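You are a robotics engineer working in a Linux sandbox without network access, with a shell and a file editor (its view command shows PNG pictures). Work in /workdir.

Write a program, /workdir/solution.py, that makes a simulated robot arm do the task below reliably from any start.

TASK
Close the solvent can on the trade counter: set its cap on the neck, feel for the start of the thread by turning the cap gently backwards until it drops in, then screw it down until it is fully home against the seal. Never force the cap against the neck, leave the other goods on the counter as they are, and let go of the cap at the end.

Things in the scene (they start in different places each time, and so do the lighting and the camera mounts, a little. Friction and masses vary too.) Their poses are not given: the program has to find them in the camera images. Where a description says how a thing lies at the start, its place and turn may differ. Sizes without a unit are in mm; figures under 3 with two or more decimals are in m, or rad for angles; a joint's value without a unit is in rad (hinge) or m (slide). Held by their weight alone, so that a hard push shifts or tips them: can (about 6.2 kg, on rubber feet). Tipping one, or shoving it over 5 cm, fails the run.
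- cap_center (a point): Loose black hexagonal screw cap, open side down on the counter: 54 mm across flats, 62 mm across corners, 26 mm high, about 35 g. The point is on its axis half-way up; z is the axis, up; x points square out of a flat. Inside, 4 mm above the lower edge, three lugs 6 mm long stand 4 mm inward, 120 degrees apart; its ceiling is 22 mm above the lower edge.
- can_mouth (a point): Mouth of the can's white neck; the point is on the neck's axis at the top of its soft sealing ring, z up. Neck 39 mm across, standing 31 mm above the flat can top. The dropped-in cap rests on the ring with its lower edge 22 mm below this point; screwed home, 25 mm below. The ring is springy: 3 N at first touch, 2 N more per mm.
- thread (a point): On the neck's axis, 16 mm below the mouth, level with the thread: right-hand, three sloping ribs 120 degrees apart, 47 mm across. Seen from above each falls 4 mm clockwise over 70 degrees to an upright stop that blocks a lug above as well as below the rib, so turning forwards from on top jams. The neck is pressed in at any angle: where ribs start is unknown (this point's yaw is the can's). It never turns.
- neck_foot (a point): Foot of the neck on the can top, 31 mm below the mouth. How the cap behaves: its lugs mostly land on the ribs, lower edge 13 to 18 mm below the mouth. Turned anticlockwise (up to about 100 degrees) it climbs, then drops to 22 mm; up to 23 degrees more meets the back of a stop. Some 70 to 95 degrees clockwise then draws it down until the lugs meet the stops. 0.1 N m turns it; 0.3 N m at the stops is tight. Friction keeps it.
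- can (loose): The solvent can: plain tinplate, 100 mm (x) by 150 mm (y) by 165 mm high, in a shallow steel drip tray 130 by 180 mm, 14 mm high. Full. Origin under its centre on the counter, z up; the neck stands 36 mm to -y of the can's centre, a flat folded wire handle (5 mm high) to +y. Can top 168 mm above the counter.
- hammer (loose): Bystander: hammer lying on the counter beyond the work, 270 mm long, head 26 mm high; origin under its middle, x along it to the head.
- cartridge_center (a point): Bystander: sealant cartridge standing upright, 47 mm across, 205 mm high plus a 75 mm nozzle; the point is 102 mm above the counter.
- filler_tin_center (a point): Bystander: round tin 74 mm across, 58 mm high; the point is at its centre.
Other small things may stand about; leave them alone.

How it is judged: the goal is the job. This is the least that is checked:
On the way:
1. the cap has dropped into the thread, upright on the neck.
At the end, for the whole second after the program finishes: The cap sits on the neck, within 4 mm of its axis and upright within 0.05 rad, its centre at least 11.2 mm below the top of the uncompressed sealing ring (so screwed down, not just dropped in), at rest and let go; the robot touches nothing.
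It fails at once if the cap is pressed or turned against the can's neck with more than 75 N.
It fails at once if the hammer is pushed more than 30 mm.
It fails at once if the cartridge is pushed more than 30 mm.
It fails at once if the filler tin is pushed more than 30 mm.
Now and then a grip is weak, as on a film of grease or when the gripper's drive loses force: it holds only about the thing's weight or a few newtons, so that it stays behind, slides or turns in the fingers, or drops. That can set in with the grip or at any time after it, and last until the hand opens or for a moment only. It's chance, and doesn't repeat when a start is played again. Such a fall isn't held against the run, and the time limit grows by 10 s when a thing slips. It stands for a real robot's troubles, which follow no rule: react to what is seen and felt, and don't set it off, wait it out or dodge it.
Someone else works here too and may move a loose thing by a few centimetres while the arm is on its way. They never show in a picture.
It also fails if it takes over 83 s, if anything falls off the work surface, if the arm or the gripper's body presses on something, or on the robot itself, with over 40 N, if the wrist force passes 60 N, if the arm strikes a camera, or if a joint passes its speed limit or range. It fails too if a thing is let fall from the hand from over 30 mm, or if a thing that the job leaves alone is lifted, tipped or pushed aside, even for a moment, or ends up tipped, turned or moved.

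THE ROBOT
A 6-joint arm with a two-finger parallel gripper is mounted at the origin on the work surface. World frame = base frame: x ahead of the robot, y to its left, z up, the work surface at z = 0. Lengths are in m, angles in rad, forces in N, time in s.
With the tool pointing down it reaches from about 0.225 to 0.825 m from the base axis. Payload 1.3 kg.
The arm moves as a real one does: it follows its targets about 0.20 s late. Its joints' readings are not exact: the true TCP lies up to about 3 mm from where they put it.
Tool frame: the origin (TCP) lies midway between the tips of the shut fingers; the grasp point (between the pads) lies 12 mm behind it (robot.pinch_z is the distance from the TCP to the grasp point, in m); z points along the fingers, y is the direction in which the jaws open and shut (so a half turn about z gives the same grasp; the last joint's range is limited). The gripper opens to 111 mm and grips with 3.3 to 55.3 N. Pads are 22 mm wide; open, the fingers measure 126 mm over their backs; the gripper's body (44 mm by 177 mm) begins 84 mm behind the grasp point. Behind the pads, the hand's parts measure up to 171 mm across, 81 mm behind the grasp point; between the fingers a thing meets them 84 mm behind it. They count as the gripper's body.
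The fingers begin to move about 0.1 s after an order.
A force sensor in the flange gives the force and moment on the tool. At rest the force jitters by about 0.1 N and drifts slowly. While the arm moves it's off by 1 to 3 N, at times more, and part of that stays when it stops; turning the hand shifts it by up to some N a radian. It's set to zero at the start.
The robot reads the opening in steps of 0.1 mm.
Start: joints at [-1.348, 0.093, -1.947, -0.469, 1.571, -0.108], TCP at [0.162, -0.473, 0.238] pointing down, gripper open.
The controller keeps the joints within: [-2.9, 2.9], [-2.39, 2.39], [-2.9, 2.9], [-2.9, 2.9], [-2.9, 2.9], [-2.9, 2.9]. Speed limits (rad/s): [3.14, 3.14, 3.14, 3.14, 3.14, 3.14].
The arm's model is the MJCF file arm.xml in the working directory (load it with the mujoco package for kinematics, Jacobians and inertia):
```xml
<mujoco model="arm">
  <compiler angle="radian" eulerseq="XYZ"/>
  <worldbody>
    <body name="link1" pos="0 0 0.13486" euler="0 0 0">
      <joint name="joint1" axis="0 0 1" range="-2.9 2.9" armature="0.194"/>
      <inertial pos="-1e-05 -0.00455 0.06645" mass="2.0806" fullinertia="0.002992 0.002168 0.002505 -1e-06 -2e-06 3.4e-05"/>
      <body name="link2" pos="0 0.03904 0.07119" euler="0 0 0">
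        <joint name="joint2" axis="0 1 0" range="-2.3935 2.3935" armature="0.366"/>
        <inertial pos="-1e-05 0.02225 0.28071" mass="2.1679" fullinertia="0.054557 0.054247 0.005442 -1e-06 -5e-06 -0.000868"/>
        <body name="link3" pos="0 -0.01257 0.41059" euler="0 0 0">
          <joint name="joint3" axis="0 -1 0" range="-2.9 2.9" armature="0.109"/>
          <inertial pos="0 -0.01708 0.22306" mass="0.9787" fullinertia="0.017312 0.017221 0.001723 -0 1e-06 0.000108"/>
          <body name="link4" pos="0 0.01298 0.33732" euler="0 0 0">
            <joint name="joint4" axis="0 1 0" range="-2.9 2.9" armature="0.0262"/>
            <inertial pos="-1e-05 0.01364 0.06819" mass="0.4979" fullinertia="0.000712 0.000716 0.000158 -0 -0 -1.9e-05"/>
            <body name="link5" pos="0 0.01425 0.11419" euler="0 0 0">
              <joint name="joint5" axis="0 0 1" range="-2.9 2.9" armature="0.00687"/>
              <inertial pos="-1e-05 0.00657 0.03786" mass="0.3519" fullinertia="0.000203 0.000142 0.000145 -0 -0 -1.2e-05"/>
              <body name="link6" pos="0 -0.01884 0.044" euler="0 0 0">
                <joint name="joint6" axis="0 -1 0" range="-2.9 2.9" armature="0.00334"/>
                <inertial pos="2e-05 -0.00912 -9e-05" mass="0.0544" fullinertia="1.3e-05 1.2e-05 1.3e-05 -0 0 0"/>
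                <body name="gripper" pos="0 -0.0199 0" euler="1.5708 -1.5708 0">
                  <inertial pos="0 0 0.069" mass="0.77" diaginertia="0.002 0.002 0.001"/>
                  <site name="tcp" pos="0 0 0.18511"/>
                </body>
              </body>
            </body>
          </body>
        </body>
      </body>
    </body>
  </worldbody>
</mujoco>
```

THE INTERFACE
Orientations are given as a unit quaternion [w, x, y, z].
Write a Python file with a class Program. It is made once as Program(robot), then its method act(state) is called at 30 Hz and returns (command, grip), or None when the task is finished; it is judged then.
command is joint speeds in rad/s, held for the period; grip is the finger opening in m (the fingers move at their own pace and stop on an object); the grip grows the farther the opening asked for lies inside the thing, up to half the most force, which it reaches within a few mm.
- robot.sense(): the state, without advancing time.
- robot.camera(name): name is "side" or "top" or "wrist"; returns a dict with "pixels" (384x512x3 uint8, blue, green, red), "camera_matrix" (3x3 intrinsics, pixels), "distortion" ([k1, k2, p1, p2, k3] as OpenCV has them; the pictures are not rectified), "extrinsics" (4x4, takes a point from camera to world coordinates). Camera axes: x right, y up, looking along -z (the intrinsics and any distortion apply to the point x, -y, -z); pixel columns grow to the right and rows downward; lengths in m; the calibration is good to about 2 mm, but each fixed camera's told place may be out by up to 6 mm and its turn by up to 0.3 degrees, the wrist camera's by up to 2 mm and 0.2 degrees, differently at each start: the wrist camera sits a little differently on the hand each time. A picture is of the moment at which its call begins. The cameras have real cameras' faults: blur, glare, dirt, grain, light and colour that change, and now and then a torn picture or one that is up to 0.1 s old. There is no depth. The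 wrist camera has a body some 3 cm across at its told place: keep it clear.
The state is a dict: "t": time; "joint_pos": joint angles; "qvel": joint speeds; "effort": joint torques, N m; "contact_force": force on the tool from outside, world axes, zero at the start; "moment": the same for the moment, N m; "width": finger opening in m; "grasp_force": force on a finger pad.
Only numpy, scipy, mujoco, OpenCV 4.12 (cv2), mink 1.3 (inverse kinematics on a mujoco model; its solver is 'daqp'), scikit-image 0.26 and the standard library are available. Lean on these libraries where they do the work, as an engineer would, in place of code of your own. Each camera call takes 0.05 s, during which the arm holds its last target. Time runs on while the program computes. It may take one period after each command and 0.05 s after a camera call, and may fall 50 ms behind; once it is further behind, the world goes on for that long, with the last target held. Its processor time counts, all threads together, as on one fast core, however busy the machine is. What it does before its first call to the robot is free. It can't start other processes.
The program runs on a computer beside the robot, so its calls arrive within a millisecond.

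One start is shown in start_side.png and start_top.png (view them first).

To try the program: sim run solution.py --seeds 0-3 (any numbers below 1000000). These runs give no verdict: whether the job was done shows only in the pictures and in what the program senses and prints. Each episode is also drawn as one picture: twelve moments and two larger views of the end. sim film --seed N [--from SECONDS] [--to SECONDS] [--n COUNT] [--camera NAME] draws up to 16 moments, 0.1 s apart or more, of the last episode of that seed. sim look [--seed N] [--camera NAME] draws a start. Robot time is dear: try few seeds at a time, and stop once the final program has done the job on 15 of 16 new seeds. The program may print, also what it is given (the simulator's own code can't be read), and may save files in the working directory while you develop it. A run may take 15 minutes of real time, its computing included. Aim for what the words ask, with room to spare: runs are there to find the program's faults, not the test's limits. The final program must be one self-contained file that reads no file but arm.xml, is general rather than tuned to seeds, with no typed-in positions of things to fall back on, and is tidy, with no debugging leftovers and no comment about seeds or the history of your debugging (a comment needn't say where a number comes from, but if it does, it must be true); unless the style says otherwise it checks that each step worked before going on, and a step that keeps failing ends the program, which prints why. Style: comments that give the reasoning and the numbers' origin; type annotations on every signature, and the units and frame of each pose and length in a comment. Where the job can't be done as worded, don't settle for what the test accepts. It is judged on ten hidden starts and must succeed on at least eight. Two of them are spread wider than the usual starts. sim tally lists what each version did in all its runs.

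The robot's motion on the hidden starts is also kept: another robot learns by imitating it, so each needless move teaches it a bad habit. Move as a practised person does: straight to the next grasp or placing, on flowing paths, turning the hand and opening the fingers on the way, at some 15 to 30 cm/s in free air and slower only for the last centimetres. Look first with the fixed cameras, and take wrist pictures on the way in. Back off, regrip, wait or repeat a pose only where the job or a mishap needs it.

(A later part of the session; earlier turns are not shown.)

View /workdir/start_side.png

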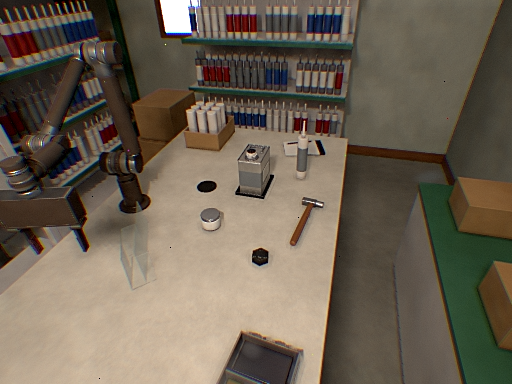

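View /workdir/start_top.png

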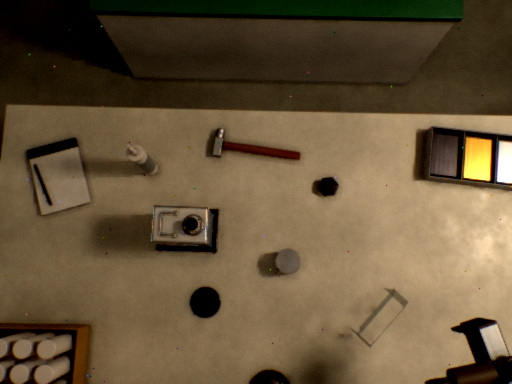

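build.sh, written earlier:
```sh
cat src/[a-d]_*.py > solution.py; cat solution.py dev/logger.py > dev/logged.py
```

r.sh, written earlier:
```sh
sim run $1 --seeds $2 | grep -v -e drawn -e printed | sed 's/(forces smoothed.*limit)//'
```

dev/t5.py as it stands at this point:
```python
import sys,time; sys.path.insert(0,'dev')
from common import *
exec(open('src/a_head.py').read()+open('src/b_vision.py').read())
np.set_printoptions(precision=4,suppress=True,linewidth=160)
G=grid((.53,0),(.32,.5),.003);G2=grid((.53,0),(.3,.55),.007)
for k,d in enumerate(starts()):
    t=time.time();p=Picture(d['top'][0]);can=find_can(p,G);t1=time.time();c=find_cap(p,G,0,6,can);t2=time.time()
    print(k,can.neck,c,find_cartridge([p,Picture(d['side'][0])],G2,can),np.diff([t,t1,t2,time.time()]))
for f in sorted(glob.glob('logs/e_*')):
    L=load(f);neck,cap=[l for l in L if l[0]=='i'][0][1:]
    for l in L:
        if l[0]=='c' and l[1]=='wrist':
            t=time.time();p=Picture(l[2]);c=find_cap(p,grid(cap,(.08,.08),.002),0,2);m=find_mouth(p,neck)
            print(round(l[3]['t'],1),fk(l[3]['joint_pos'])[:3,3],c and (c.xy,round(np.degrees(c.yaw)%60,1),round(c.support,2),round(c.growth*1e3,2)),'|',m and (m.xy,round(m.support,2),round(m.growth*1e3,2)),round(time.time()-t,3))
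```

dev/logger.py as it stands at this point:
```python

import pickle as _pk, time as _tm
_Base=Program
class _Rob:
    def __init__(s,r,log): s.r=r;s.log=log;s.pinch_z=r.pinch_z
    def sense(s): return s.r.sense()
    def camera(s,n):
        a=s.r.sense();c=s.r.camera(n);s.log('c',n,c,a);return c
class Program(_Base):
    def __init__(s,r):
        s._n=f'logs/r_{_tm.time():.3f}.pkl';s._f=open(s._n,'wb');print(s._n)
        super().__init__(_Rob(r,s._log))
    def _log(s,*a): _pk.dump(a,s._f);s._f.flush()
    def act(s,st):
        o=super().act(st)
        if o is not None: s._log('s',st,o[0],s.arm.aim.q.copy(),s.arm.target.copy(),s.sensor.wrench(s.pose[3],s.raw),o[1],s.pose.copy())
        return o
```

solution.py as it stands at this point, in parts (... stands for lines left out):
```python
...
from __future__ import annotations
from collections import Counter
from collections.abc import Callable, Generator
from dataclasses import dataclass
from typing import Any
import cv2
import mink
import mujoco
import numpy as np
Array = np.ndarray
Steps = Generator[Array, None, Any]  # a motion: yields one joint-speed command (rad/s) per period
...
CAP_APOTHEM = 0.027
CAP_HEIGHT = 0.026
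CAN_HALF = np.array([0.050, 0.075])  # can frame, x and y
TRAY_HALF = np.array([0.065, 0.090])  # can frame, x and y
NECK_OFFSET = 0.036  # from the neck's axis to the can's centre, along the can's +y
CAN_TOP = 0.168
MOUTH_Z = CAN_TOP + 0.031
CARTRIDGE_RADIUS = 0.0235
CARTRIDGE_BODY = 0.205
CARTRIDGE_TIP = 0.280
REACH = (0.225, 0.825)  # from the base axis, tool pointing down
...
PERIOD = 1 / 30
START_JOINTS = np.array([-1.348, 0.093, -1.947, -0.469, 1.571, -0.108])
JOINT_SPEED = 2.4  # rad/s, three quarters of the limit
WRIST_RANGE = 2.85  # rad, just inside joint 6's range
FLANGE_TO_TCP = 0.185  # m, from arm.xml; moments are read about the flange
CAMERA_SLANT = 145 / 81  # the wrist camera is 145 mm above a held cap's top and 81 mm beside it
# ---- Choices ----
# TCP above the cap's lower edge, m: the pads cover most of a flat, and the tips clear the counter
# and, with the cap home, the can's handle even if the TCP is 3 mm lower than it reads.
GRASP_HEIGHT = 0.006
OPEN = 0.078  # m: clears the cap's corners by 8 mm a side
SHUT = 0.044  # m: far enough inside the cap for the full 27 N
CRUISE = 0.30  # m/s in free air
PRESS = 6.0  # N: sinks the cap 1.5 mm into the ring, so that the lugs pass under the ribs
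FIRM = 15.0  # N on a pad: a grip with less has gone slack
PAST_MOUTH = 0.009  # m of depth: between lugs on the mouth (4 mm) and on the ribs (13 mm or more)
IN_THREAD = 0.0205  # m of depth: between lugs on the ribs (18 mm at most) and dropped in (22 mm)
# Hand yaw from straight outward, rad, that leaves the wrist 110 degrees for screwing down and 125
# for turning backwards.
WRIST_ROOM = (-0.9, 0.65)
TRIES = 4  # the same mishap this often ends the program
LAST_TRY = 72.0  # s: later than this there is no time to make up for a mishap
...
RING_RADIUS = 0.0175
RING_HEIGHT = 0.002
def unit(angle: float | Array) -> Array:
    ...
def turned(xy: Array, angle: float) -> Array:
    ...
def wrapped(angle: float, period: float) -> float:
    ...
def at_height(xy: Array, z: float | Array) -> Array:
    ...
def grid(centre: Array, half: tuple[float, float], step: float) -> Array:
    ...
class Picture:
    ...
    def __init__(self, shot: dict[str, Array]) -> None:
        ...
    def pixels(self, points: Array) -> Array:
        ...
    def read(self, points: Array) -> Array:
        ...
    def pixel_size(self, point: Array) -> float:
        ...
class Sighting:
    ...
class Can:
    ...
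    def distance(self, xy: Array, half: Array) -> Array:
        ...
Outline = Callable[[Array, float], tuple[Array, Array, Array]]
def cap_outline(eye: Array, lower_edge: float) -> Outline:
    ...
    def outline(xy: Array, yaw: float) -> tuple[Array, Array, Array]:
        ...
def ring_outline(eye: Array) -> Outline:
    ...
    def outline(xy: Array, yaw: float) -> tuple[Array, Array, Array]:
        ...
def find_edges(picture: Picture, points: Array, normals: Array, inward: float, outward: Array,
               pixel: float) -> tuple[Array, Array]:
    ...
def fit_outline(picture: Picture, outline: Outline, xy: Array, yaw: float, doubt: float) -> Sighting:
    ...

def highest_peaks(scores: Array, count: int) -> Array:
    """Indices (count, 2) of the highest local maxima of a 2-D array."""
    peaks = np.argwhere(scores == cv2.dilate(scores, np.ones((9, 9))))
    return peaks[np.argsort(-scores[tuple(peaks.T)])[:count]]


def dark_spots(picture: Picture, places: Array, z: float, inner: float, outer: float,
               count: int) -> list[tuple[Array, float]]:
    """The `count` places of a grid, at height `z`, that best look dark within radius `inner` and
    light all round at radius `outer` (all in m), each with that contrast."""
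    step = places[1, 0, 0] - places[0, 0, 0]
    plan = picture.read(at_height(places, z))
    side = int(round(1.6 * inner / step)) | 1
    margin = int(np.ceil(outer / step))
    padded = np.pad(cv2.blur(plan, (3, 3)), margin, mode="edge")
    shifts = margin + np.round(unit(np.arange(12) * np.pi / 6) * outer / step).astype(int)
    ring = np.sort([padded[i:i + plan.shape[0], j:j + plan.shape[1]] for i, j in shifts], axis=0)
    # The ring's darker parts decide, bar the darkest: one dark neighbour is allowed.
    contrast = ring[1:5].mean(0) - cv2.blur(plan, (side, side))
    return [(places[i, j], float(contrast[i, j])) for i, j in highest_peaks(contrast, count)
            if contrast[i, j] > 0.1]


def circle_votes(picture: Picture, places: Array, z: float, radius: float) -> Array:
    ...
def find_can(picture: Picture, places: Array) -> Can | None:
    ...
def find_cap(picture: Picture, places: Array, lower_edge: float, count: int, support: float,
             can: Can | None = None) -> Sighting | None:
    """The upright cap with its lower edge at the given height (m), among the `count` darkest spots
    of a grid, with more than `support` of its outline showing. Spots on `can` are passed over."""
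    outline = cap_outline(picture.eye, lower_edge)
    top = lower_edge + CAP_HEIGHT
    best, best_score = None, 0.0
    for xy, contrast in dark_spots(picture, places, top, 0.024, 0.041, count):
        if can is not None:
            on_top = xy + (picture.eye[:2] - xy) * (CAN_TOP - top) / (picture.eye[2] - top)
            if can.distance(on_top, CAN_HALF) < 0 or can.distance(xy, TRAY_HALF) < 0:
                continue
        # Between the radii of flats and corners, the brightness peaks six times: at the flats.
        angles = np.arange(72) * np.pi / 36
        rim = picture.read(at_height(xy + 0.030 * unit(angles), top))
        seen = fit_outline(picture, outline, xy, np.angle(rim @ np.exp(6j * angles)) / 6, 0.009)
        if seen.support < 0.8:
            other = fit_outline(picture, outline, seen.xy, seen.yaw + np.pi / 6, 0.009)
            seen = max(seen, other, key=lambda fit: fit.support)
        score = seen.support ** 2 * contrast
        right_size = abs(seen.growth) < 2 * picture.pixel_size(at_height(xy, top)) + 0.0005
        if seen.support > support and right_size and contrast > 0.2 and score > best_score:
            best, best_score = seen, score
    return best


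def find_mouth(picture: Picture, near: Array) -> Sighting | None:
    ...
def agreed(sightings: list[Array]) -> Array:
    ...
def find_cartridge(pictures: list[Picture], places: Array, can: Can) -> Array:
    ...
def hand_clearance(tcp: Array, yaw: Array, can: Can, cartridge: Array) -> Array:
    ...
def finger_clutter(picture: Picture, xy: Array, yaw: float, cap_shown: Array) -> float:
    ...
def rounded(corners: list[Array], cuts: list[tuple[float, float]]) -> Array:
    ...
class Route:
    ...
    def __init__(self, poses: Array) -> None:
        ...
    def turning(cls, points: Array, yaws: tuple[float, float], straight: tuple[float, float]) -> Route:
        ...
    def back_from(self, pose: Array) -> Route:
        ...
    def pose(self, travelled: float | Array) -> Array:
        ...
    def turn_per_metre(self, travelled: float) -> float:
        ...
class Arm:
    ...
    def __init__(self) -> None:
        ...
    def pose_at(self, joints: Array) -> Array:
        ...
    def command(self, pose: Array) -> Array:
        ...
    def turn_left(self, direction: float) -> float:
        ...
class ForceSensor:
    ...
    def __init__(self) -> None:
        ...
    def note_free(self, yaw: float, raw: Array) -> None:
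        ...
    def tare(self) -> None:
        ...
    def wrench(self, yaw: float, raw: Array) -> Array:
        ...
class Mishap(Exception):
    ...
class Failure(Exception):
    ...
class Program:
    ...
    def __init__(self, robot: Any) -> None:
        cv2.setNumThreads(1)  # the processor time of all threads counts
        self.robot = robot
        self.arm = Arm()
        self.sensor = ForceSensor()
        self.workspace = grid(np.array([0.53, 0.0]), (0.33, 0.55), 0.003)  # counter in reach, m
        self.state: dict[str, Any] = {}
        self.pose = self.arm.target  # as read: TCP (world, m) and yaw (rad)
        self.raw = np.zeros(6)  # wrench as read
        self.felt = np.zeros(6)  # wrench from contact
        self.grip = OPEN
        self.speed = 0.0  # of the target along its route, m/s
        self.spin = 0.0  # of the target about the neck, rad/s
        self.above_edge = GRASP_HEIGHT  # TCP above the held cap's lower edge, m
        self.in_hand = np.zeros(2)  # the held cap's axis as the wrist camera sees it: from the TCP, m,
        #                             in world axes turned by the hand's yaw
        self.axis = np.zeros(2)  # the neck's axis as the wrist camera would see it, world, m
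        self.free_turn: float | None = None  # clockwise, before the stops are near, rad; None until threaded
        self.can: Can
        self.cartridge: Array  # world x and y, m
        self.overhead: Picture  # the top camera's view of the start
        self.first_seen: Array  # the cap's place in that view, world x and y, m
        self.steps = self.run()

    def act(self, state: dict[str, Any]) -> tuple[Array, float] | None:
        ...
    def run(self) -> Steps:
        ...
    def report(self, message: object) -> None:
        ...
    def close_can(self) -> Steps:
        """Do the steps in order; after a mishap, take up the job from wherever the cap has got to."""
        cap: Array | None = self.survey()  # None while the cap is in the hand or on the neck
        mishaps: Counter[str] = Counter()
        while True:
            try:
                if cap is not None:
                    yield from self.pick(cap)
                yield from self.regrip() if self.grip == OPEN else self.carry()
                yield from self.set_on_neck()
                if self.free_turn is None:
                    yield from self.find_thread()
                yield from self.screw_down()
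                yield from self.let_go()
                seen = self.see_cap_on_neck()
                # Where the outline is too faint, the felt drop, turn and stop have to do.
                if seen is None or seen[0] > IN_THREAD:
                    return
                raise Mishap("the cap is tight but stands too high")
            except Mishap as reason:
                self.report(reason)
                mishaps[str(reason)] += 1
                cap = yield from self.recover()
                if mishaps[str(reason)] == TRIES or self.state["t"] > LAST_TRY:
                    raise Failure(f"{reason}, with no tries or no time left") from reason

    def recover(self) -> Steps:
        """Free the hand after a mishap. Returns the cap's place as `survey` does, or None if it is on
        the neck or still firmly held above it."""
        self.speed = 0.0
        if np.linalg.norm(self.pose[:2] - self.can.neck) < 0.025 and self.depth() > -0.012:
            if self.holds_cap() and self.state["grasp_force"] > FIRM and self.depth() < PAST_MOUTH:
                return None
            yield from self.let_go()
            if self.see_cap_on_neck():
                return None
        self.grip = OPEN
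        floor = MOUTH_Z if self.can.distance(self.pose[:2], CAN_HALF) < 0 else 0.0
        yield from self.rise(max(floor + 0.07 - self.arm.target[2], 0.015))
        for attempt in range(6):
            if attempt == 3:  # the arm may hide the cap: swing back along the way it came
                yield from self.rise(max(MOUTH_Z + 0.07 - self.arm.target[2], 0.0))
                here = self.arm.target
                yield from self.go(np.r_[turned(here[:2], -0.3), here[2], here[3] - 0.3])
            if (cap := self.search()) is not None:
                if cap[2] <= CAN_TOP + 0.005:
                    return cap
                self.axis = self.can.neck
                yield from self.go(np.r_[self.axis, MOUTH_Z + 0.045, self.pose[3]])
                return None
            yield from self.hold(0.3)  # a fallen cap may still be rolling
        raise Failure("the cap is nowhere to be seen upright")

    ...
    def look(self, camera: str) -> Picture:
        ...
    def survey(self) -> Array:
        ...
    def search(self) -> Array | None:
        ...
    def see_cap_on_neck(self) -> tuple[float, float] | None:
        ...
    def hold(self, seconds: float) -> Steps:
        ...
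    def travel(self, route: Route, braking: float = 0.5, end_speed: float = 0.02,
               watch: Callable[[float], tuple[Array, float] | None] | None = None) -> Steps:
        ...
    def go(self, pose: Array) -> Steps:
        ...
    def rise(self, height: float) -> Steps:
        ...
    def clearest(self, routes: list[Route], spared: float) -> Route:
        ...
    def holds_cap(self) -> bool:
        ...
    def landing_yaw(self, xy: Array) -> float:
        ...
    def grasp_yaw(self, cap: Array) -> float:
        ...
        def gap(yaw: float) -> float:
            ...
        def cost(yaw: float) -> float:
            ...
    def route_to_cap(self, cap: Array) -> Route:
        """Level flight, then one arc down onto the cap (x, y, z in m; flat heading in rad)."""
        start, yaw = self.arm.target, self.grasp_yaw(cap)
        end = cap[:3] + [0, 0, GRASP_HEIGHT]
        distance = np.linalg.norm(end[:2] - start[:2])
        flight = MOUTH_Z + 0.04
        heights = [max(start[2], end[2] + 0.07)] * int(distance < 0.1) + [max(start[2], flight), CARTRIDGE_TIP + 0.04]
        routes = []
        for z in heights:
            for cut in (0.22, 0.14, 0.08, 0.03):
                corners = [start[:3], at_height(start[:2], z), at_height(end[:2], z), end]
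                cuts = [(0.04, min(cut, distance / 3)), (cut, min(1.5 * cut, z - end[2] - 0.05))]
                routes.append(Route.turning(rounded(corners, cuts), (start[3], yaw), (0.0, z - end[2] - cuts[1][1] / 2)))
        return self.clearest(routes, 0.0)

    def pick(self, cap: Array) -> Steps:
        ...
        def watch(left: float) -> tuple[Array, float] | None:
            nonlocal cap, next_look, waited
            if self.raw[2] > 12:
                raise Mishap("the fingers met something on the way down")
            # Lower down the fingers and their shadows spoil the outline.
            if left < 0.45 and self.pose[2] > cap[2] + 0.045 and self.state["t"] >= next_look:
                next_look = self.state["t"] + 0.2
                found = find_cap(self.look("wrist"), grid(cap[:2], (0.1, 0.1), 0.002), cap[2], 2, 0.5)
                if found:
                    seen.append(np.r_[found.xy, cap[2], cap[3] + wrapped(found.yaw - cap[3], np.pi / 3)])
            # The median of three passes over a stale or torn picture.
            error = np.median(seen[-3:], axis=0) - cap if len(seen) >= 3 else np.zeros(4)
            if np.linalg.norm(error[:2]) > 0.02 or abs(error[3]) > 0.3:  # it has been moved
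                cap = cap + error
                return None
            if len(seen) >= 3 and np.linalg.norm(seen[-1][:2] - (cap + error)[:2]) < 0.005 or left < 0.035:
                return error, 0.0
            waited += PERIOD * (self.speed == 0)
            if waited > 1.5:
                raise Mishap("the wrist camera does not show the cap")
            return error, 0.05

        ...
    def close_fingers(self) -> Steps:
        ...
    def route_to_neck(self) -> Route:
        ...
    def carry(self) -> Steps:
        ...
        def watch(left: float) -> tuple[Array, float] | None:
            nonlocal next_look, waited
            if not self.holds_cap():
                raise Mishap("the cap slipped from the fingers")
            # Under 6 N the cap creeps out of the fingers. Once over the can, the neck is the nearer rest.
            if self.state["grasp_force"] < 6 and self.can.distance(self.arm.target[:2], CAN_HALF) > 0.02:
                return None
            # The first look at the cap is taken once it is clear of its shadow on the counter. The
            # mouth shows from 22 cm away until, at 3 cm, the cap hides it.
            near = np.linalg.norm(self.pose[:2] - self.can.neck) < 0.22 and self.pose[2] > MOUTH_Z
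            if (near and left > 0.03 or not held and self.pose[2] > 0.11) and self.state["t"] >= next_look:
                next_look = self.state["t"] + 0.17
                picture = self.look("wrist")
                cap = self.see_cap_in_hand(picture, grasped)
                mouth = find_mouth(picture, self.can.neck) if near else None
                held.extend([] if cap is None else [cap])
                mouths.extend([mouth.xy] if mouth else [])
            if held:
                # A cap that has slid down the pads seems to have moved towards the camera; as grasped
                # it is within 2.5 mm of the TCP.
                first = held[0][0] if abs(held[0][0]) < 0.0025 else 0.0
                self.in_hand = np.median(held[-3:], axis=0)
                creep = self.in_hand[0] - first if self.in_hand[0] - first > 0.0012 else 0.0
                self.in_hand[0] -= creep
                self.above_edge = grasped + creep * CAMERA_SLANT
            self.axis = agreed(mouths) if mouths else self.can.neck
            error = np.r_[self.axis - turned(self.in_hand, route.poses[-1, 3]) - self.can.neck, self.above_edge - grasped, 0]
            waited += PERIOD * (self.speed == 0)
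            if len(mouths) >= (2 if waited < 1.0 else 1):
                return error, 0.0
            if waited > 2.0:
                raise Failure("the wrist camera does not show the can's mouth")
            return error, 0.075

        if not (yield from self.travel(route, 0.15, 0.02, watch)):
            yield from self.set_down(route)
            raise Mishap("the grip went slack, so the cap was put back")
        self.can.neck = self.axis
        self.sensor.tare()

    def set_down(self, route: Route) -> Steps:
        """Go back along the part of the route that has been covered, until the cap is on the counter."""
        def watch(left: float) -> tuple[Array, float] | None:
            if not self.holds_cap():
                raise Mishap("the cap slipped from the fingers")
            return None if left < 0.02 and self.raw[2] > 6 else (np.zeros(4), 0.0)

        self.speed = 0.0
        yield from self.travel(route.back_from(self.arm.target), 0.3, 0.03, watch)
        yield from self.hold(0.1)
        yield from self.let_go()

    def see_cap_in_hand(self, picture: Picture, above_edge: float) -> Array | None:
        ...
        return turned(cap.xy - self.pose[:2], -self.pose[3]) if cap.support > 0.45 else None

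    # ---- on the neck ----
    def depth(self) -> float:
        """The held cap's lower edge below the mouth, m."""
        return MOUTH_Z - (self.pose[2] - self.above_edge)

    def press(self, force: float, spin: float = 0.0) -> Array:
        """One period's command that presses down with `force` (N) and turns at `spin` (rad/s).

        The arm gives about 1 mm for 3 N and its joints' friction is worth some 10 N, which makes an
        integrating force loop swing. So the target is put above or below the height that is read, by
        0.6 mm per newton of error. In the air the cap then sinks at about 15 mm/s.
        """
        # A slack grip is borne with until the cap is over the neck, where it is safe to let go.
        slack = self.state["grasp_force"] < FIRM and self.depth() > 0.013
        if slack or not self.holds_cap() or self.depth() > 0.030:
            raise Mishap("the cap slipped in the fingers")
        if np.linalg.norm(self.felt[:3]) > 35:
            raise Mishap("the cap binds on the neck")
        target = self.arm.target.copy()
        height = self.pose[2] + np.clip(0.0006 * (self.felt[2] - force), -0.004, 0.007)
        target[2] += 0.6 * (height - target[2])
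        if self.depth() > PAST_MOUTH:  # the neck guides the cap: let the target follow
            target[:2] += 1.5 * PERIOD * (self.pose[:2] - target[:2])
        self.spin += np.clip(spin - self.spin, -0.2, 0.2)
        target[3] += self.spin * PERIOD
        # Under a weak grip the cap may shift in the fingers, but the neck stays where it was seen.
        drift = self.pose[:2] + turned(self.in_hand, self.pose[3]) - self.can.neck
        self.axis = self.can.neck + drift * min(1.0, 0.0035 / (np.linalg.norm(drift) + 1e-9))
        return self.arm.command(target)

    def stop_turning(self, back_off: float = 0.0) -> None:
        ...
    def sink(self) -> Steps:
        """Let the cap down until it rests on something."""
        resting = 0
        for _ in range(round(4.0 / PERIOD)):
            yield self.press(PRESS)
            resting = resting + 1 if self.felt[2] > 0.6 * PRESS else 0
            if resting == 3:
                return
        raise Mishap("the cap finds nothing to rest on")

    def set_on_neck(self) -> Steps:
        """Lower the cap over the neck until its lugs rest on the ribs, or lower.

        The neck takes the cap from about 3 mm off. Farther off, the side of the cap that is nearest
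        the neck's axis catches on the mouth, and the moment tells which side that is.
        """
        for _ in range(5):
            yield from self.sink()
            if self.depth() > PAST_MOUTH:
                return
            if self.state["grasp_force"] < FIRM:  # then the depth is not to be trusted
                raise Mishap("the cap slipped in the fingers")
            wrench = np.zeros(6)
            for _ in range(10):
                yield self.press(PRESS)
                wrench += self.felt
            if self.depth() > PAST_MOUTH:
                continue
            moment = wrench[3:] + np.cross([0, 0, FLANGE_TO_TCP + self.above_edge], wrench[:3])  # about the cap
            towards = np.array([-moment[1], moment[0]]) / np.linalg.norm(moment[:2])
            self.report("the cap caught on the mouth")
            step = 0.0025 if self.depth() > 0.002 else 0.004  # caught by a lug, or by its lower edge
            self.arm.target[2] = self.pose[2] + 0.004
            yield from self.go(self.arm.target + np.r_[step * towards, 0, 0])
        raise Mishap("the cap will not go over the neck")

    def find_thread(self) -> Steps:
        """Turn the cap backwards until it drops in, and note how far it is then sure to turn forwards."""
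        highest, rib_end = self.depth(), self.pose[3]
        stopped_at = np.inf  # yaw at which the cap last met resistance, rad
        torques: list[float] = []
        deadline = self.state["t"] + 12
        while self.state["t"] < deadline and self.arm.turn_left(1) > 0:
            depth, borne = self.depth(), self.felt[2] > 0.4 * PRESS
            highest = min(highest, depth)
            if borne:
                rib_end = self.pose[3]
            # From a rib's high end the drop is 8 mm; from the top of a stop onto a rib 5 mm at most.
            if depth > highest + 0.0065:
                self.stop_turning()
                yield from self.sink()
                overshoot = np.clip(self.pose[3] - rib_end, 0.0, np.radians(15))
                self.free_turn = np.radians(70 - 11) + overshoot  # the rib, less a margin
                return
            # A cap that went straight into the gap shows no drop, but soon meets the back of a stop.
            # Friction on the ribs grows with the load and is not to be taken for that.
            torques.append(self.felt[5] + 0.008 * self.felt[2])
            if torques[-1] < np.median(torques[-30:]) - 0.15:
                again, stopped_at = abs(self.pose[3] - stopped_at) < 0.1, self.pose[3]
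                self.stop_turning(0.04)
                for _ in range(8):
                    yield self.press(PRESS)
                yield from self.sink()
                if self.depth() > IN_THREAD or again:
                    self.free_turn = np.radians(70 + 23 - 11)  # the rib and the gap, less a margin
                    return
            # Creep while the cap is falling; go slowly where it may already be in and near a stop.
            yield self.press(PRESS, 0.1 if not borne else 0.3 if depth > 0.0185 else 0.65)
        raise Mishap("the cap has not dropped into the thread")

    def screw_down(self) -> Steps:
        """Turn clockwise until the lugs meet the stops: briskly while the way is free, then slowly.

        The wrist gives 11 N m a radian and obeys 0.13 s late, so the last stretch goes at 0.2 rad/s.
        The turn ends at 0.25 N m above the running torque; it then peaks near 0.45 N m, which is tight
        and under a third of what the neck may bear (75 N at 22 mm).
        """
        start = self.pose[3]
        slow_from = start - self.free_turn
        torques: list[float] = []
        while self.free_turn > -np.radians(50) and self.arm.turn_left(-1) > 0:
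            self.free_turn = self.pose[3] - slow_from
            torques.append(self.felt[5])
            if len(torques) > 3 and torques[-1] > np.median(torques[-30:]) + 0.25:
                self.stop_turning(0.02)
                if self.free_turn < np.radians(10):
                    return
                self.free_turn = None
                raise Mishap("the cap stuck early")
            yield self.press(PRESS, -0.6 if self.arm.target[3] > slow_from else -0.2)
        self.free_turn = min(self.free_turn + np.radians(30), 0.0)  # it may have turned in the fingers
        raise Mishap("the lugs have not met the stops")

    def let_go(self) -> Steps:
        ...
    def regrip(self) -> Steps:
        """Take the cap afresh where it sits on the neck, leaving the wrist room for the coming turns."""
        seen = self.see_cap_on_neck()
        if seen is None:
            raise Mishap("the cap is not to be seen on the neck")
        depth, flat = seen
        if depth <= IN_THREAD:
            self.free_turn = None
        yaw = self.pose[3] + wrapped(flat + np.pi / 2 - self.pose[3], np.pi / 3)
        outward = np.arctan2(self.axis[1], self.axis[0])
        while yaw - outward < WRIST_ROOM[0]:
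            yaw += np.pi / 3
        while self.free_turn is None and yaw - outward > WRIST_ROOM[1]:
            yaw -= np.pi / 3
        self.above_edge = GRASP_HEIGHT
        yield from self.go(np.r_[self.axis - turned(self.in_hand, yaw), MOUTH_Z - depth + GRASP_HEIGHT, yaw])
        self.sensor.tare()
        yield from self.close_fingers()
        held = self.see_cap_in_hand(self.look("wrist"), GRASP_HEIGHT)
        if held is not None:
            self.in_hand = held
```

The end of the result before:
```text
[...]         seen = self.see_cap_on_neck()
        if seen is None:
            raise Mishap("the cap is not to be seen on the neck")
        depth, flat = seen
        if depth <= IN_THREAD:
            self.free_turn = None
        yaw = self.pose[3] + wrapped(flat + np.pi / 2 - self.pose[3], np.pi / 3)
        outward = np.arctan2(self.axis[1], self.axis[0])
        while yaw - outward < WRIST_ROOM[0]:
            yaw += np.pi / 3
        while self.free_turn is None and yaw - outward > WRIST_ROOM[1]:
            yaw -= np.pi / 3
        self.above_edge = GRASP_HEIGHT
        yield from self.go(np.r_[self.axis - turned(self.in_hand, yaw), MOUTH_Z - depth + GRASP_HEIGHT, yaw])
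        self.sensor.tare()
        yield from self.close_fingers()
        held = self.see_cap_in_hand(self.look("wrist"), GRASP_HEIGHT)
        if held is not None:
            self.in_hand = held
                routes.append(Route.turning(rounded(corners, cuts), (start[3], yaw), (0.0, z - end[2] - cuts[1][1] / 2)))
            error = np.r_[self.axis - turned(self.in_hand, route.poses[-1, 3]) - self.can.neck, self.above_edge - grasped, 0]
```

```bash
cd /workdir; python - <<'E'
s=open('src/d_task.py').read()
def between(a,b,new):
    global s
    i=s.index(a);j=s.index(b,i);s=s[:i]+new+s[j:]
def rep(a,b):
    global s
    assert a in s,a
    s=s.replace(a,b)
rep("def press(self, force: float, spin: float = 0.0)","def press(self, spin: float = 0.0)")
rep("presses down with `force` (N) and turns at `spin` (rad/s).","presses the cap down lightly and turns it at `spin` (rad/s).")
rep("(self.felt[2] - force)","(self.felt[2] - PRESS)");rep("self.press(PRESS)","self.press()");rep("self.press(PRESS, ","self.press(")
rep("sinks at about 15 mm/s","sinks at about 1 cm/s")
rep('''            yield from self.let_go()
            if self.see_cap_on_neck():
                return None
''','''            felt_on_neck = self.grip == SHUT and self.holds_cap() and self.depth() > PAST_MOUTH
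            yield from self.let_go()
            if felt_on_neck or self.see_cap_on_neck():
                return None
''')
rep('''        seen = self.see_cap_on_neck()
        if seen is None:
            raise Mishap("the cap is not to be seen on the neck")
        depth, flat = seen
''','''        # Where the outline is too faint, the cap is taken to be as the fingers left it.
        left_at = (0.017 if self.free_turn is None else 0.023, self.pose[3] + np.pi / 2)
        depth, flat = self.see_cap_on_neck() or left_at
''')
between('''            if held:
                # A cap that''','''            waited += PERIOD * (self.speed == 0)
            if len(mouths)''','''            if held:
                self.update_hold(held, grasped)
            self.axis = agreed(mouths) if mouths else self.can.neck
            landing = self.axis - turned(self.in_hand, route.poses[-1, 3])
            error = np.r_[landing - self.can.neck, self.above_edge - grasped, 0]
''')
rep('''                held.extend([] if cap is None else [cap])
                mouths.extend([mouth.xy] if mouth else [])
''','''                if cap is not None:
                    held.append(cap)
                if mouth:
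                    mouths.append(mouth.xy)
''')
rep('''    def set_down(''','''    def update_hold(self, held: list[Array], grasped: float) -> None:
        """Work out how the cap sits in the fingers from its sightings so far (as `in_hand`, m), which
        suppose the TCP to be still `grasped` (m) above its lower edge.

        As grasped, the cap is within 2.5 mm of the TCP. If it then seems to move towards the camera by
        more than the sightings scatter, it has slid down the pads.
        """
        first = held[0][0] if abs(held[0][0]) < 0.0025 else 0.0
        self.in_hand = np.median(held[-3:], axis=0)
        creep = self.in_hand[0] - first if self.in_hand[0] - first > 0.0012 else 0.0
        self.in_hand[0] -= creep
        self.above_edge = grasped + creep * CAMERA_SLANT

    def set_down(''')
rep('''                routes.append(Route.turning(rounded(corners, cuts), (start[3], yaw), (0.0, z - end[2] - cuts[1][1] / 2)))
''','''                descent = z - end[2] - cuts[1][1] / 2  # the turn is over half-way round the arc
                routes.append(Route.turning(rounded(corners, cuts), (start[3], yaw), (0.0, descent)))
''')
rep('''        heights = [max(start[2], end[2] + 0.07)] * int(distance < 0.1) + [max(start[2], flight), CARTRIDGE_TIP + 0.04]
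''','''        heights = [max(start[2], MOUTH_Z + 0.04), CARTRIDGE_TIP + 0.04]  # over the can; over everything
        if distance < 0.1:  # already nearly above it
            heights.insert(0, max(start[2], end[2] + 0.07))
''')
rep("        flight = MOUTH_Z + 0.04\n","")
rep('''        start = self.pose[3]
        slow_from = start - self.free_turn
''','''        slow_from = self.pose[3] - self.free_turn
''')
rep('''        self.in_hand = np.zeros(2)  # the held cap's axis as the wrist camera sees it: from the TCP, m,
        #                             in world axes turned by the hand's yaw
''','''        # The held cap's axis as the wrist camera sees it, from the TCP, m: towards the camera, and
        # a quarter turn anticlockwise from that.
        self.in_hand = np.zeros(2)
''')
rep("grid(np.array([0.53, 0.0]), (0.33, 0.55), 0.003)  # counter in reach, m","grid(np.array([np.mean(REACH), 0.0]), (0.33, 0.55), 0.003)  # counter in reach, world, m")
rep("            if len(seen) >= 3 and np.linalg.norm(seen[-1][:2] - (cap + error)[:2]) < 0.005 or left < 0.035:\n","            # The fingers stay above the cap until the newest sighting bears out the aim.\n            if left < 0.035 or (len(seen) >= 3 and np.linalg.norm((seen[-1] - cap - error)[:2]) < 0.005):\n")
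rep("            if (near and left > 0.03 or not held and self.pose[2] > 0.11) and self.state[\"t\"] >= next_look:","            worth_a_look = (near and left > 0.03) or (not held and self.pose[2] > 0.11)\n            if worth_a_look and self.state[\"t\"] >= next_look:")
open('src/d_task.py','w').write(s)
s=open('src/a_head.py').read()
rep("sinks the cap 1.5 mm into the ring","sinks the cap about 1 mm into the ring")
open('src/a_head.py','w').write(s)
s=open('src/b_vision.py').read()
between('def dark_spots','    plan = ','''def dark_spots(picture: Picture, places: Array, z: float, count: int) -> list[tuple[Array, float]]:
    """The `count` places of a grid, at height `z` (m), that best look like a dark patch of the cap's
    size with light all round, each with that contrast."""
    inner, outer = 0.024, 0.041  # m: inside the flats; outside the corners and the sides that show
    step = places[1, 0, 0] - places[0, 0, 0]
''')
rep("dark_spots(picture, places, top, 0.024, 0.041, count)","dark_spots(picture, places, top, count)")
open('src/b_vision.py','w').write(s)
s=open('dev/logger.py').read()
s=s.replace("        return o\n","""        if o is not None:
            if s.grip==SHUT and s.depth()>.009 and s.pose[2]>.15 and abs(s.pose[:2]-s.can.neck).max()<.02:
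                s._m=getattr(s,'_m',[]);s._m.append([s.depth()*1e3,s.felt[5],s.felt[2]])
            if st['grasp_force']<20 and abs(st['width']-.054)<.001 and getattr(s,'_gf',0)>=20 and s.grip==SHUT: print('WEAK at',st['t'])
            s._gf=st['grasp_force']
        elif hasattr(s,'_m'):
            m=np.array(s._m);print(f'felt depth {m[-9,0]:.1f} peak Mz {m[-20:,1].max():.2f} max Fz {m[:,2].max():.1f} seen',getattr(s,'_seen',None))
        return o
    def see_cap_on_neck(s):
        o=super().see_cap_on_neck();s._seen=o and round(o[0]*1e3,1);return o
""")
open('dev/logger.py','w').write(s)
s=open('dev/inject.py').read()
s=''.join(l for l in s.splitlines(True) if '_gf' not in l)
open('dev/inject.py','w').write(s)
E
sh dev/build.sh; awk 'length>120' solution.py; for s in 1043,1059,1087,1099,1001,1044,1063,1074; do sh dev/r.sh dev/logged.py $s; done
```

```text
seed 1043: ran (24.35 s)
  peaks : {'wrist_N': 12.52, 'joint_speed': 0.44}; upsets: ['cap was moved 22 mm at 2.6 s']
    logs/r_1799225206.000.pkl
    WEAK at 5.4
    13.3 s: the cap slipped in the fingers
    22.1 s: the cap is screwed home
    felt depth 25.7 peak Mz 0.43 max Fz 12.4 seen 24.6
seed 1059: ran (19.6 s)
  peaks : {'wrist_N': 9.47, 'joint_speed': 0.61}; upsets: ['cap was moved 35 mm at 2.5 s']
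    logs/r_1799225206.209.pkl
    3.5 s: the cap is not where it was
    17.4 s: the cap is screwed home
    felt depth 25.3 peak Mz 0.47 max Fz 10.2 seen 25.3
seed 1087: ran (25.58 s, 0.1 s of it while the program computed)
  peaks : {'wrist_N': 13.58, 'joint_speed': 0.28}
    logs/r_1799225206.322.pkl
    17.9 s: the cap slipped in the fingers
    19.6 s: the cap slipped in the fingers
    21.2 s: the cap slipped in the fingers
    22.8 s: the cap slipped in the fingers
    23.5 s: giving up: the cap slipped in the fingers, with no tries or no time left
    felt depth 30.6 peak Mz 0.01 max Fz 13.0 seen 30.5
seed 1099: ran (17.72 s)
  peaks : {'wrist_N': 14.0, 'joint_speed': 0.37}; upsets: ['cap was moved 18 mm at 2.3 s']
    logs/r_1799225205.943.pkl
    15.5 s: the cap is screwed home
    felt depth 25.5 peak Mz 0.42 max Fz 13.3 seen 24.7
seed 1001: ran (17.28 s)
  peaks : {'wrist_N': 6.28, 'joint_speed': 0.3}; upsets: ['cap was moved 31 mm at 1.7 s']
    logs/r_1799225255.993.pkl
    2.0 s: the cap is not where it was
    15.0 s: the cap is screwed home
    felt depth 25.2 peak Mz 0.44 max Fz 6.4 seen 25.5
seed 1044: ran (19.92 s, 0.07 s of it while the program computed)
  peaks : {'wrist_N': 7.25, 'joint_speed': 0.35}
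    logs/r_1799225262.038.pkl
    17.7 s: the cap is screwed home
    felt depth 25.3 peak Mz 0.41 max Fz 6.9 seen 26.6
seed 1063: ran (16.45 s)
  peaks : {'wrist_N': 6.59, 'joint_speed': 0.32}; upsets: ['cap was moved 22 mm at 2.0 s']
    logs/r_1799225281.724.pkl
    14.2 s: the cap is screwed home
    felt depth 25.2 peak Mz 0.52 max Fz 6.9 seen 24.7
seed 1074: ran (2.2 s)
  peaks : {'wrist_N': 1.82, 'joint_speed': 0.13}
    logs/r_1799225285.346.pkl
    0.0 s: giving up: the cap lies where the hand cannot get at it
8 run
```

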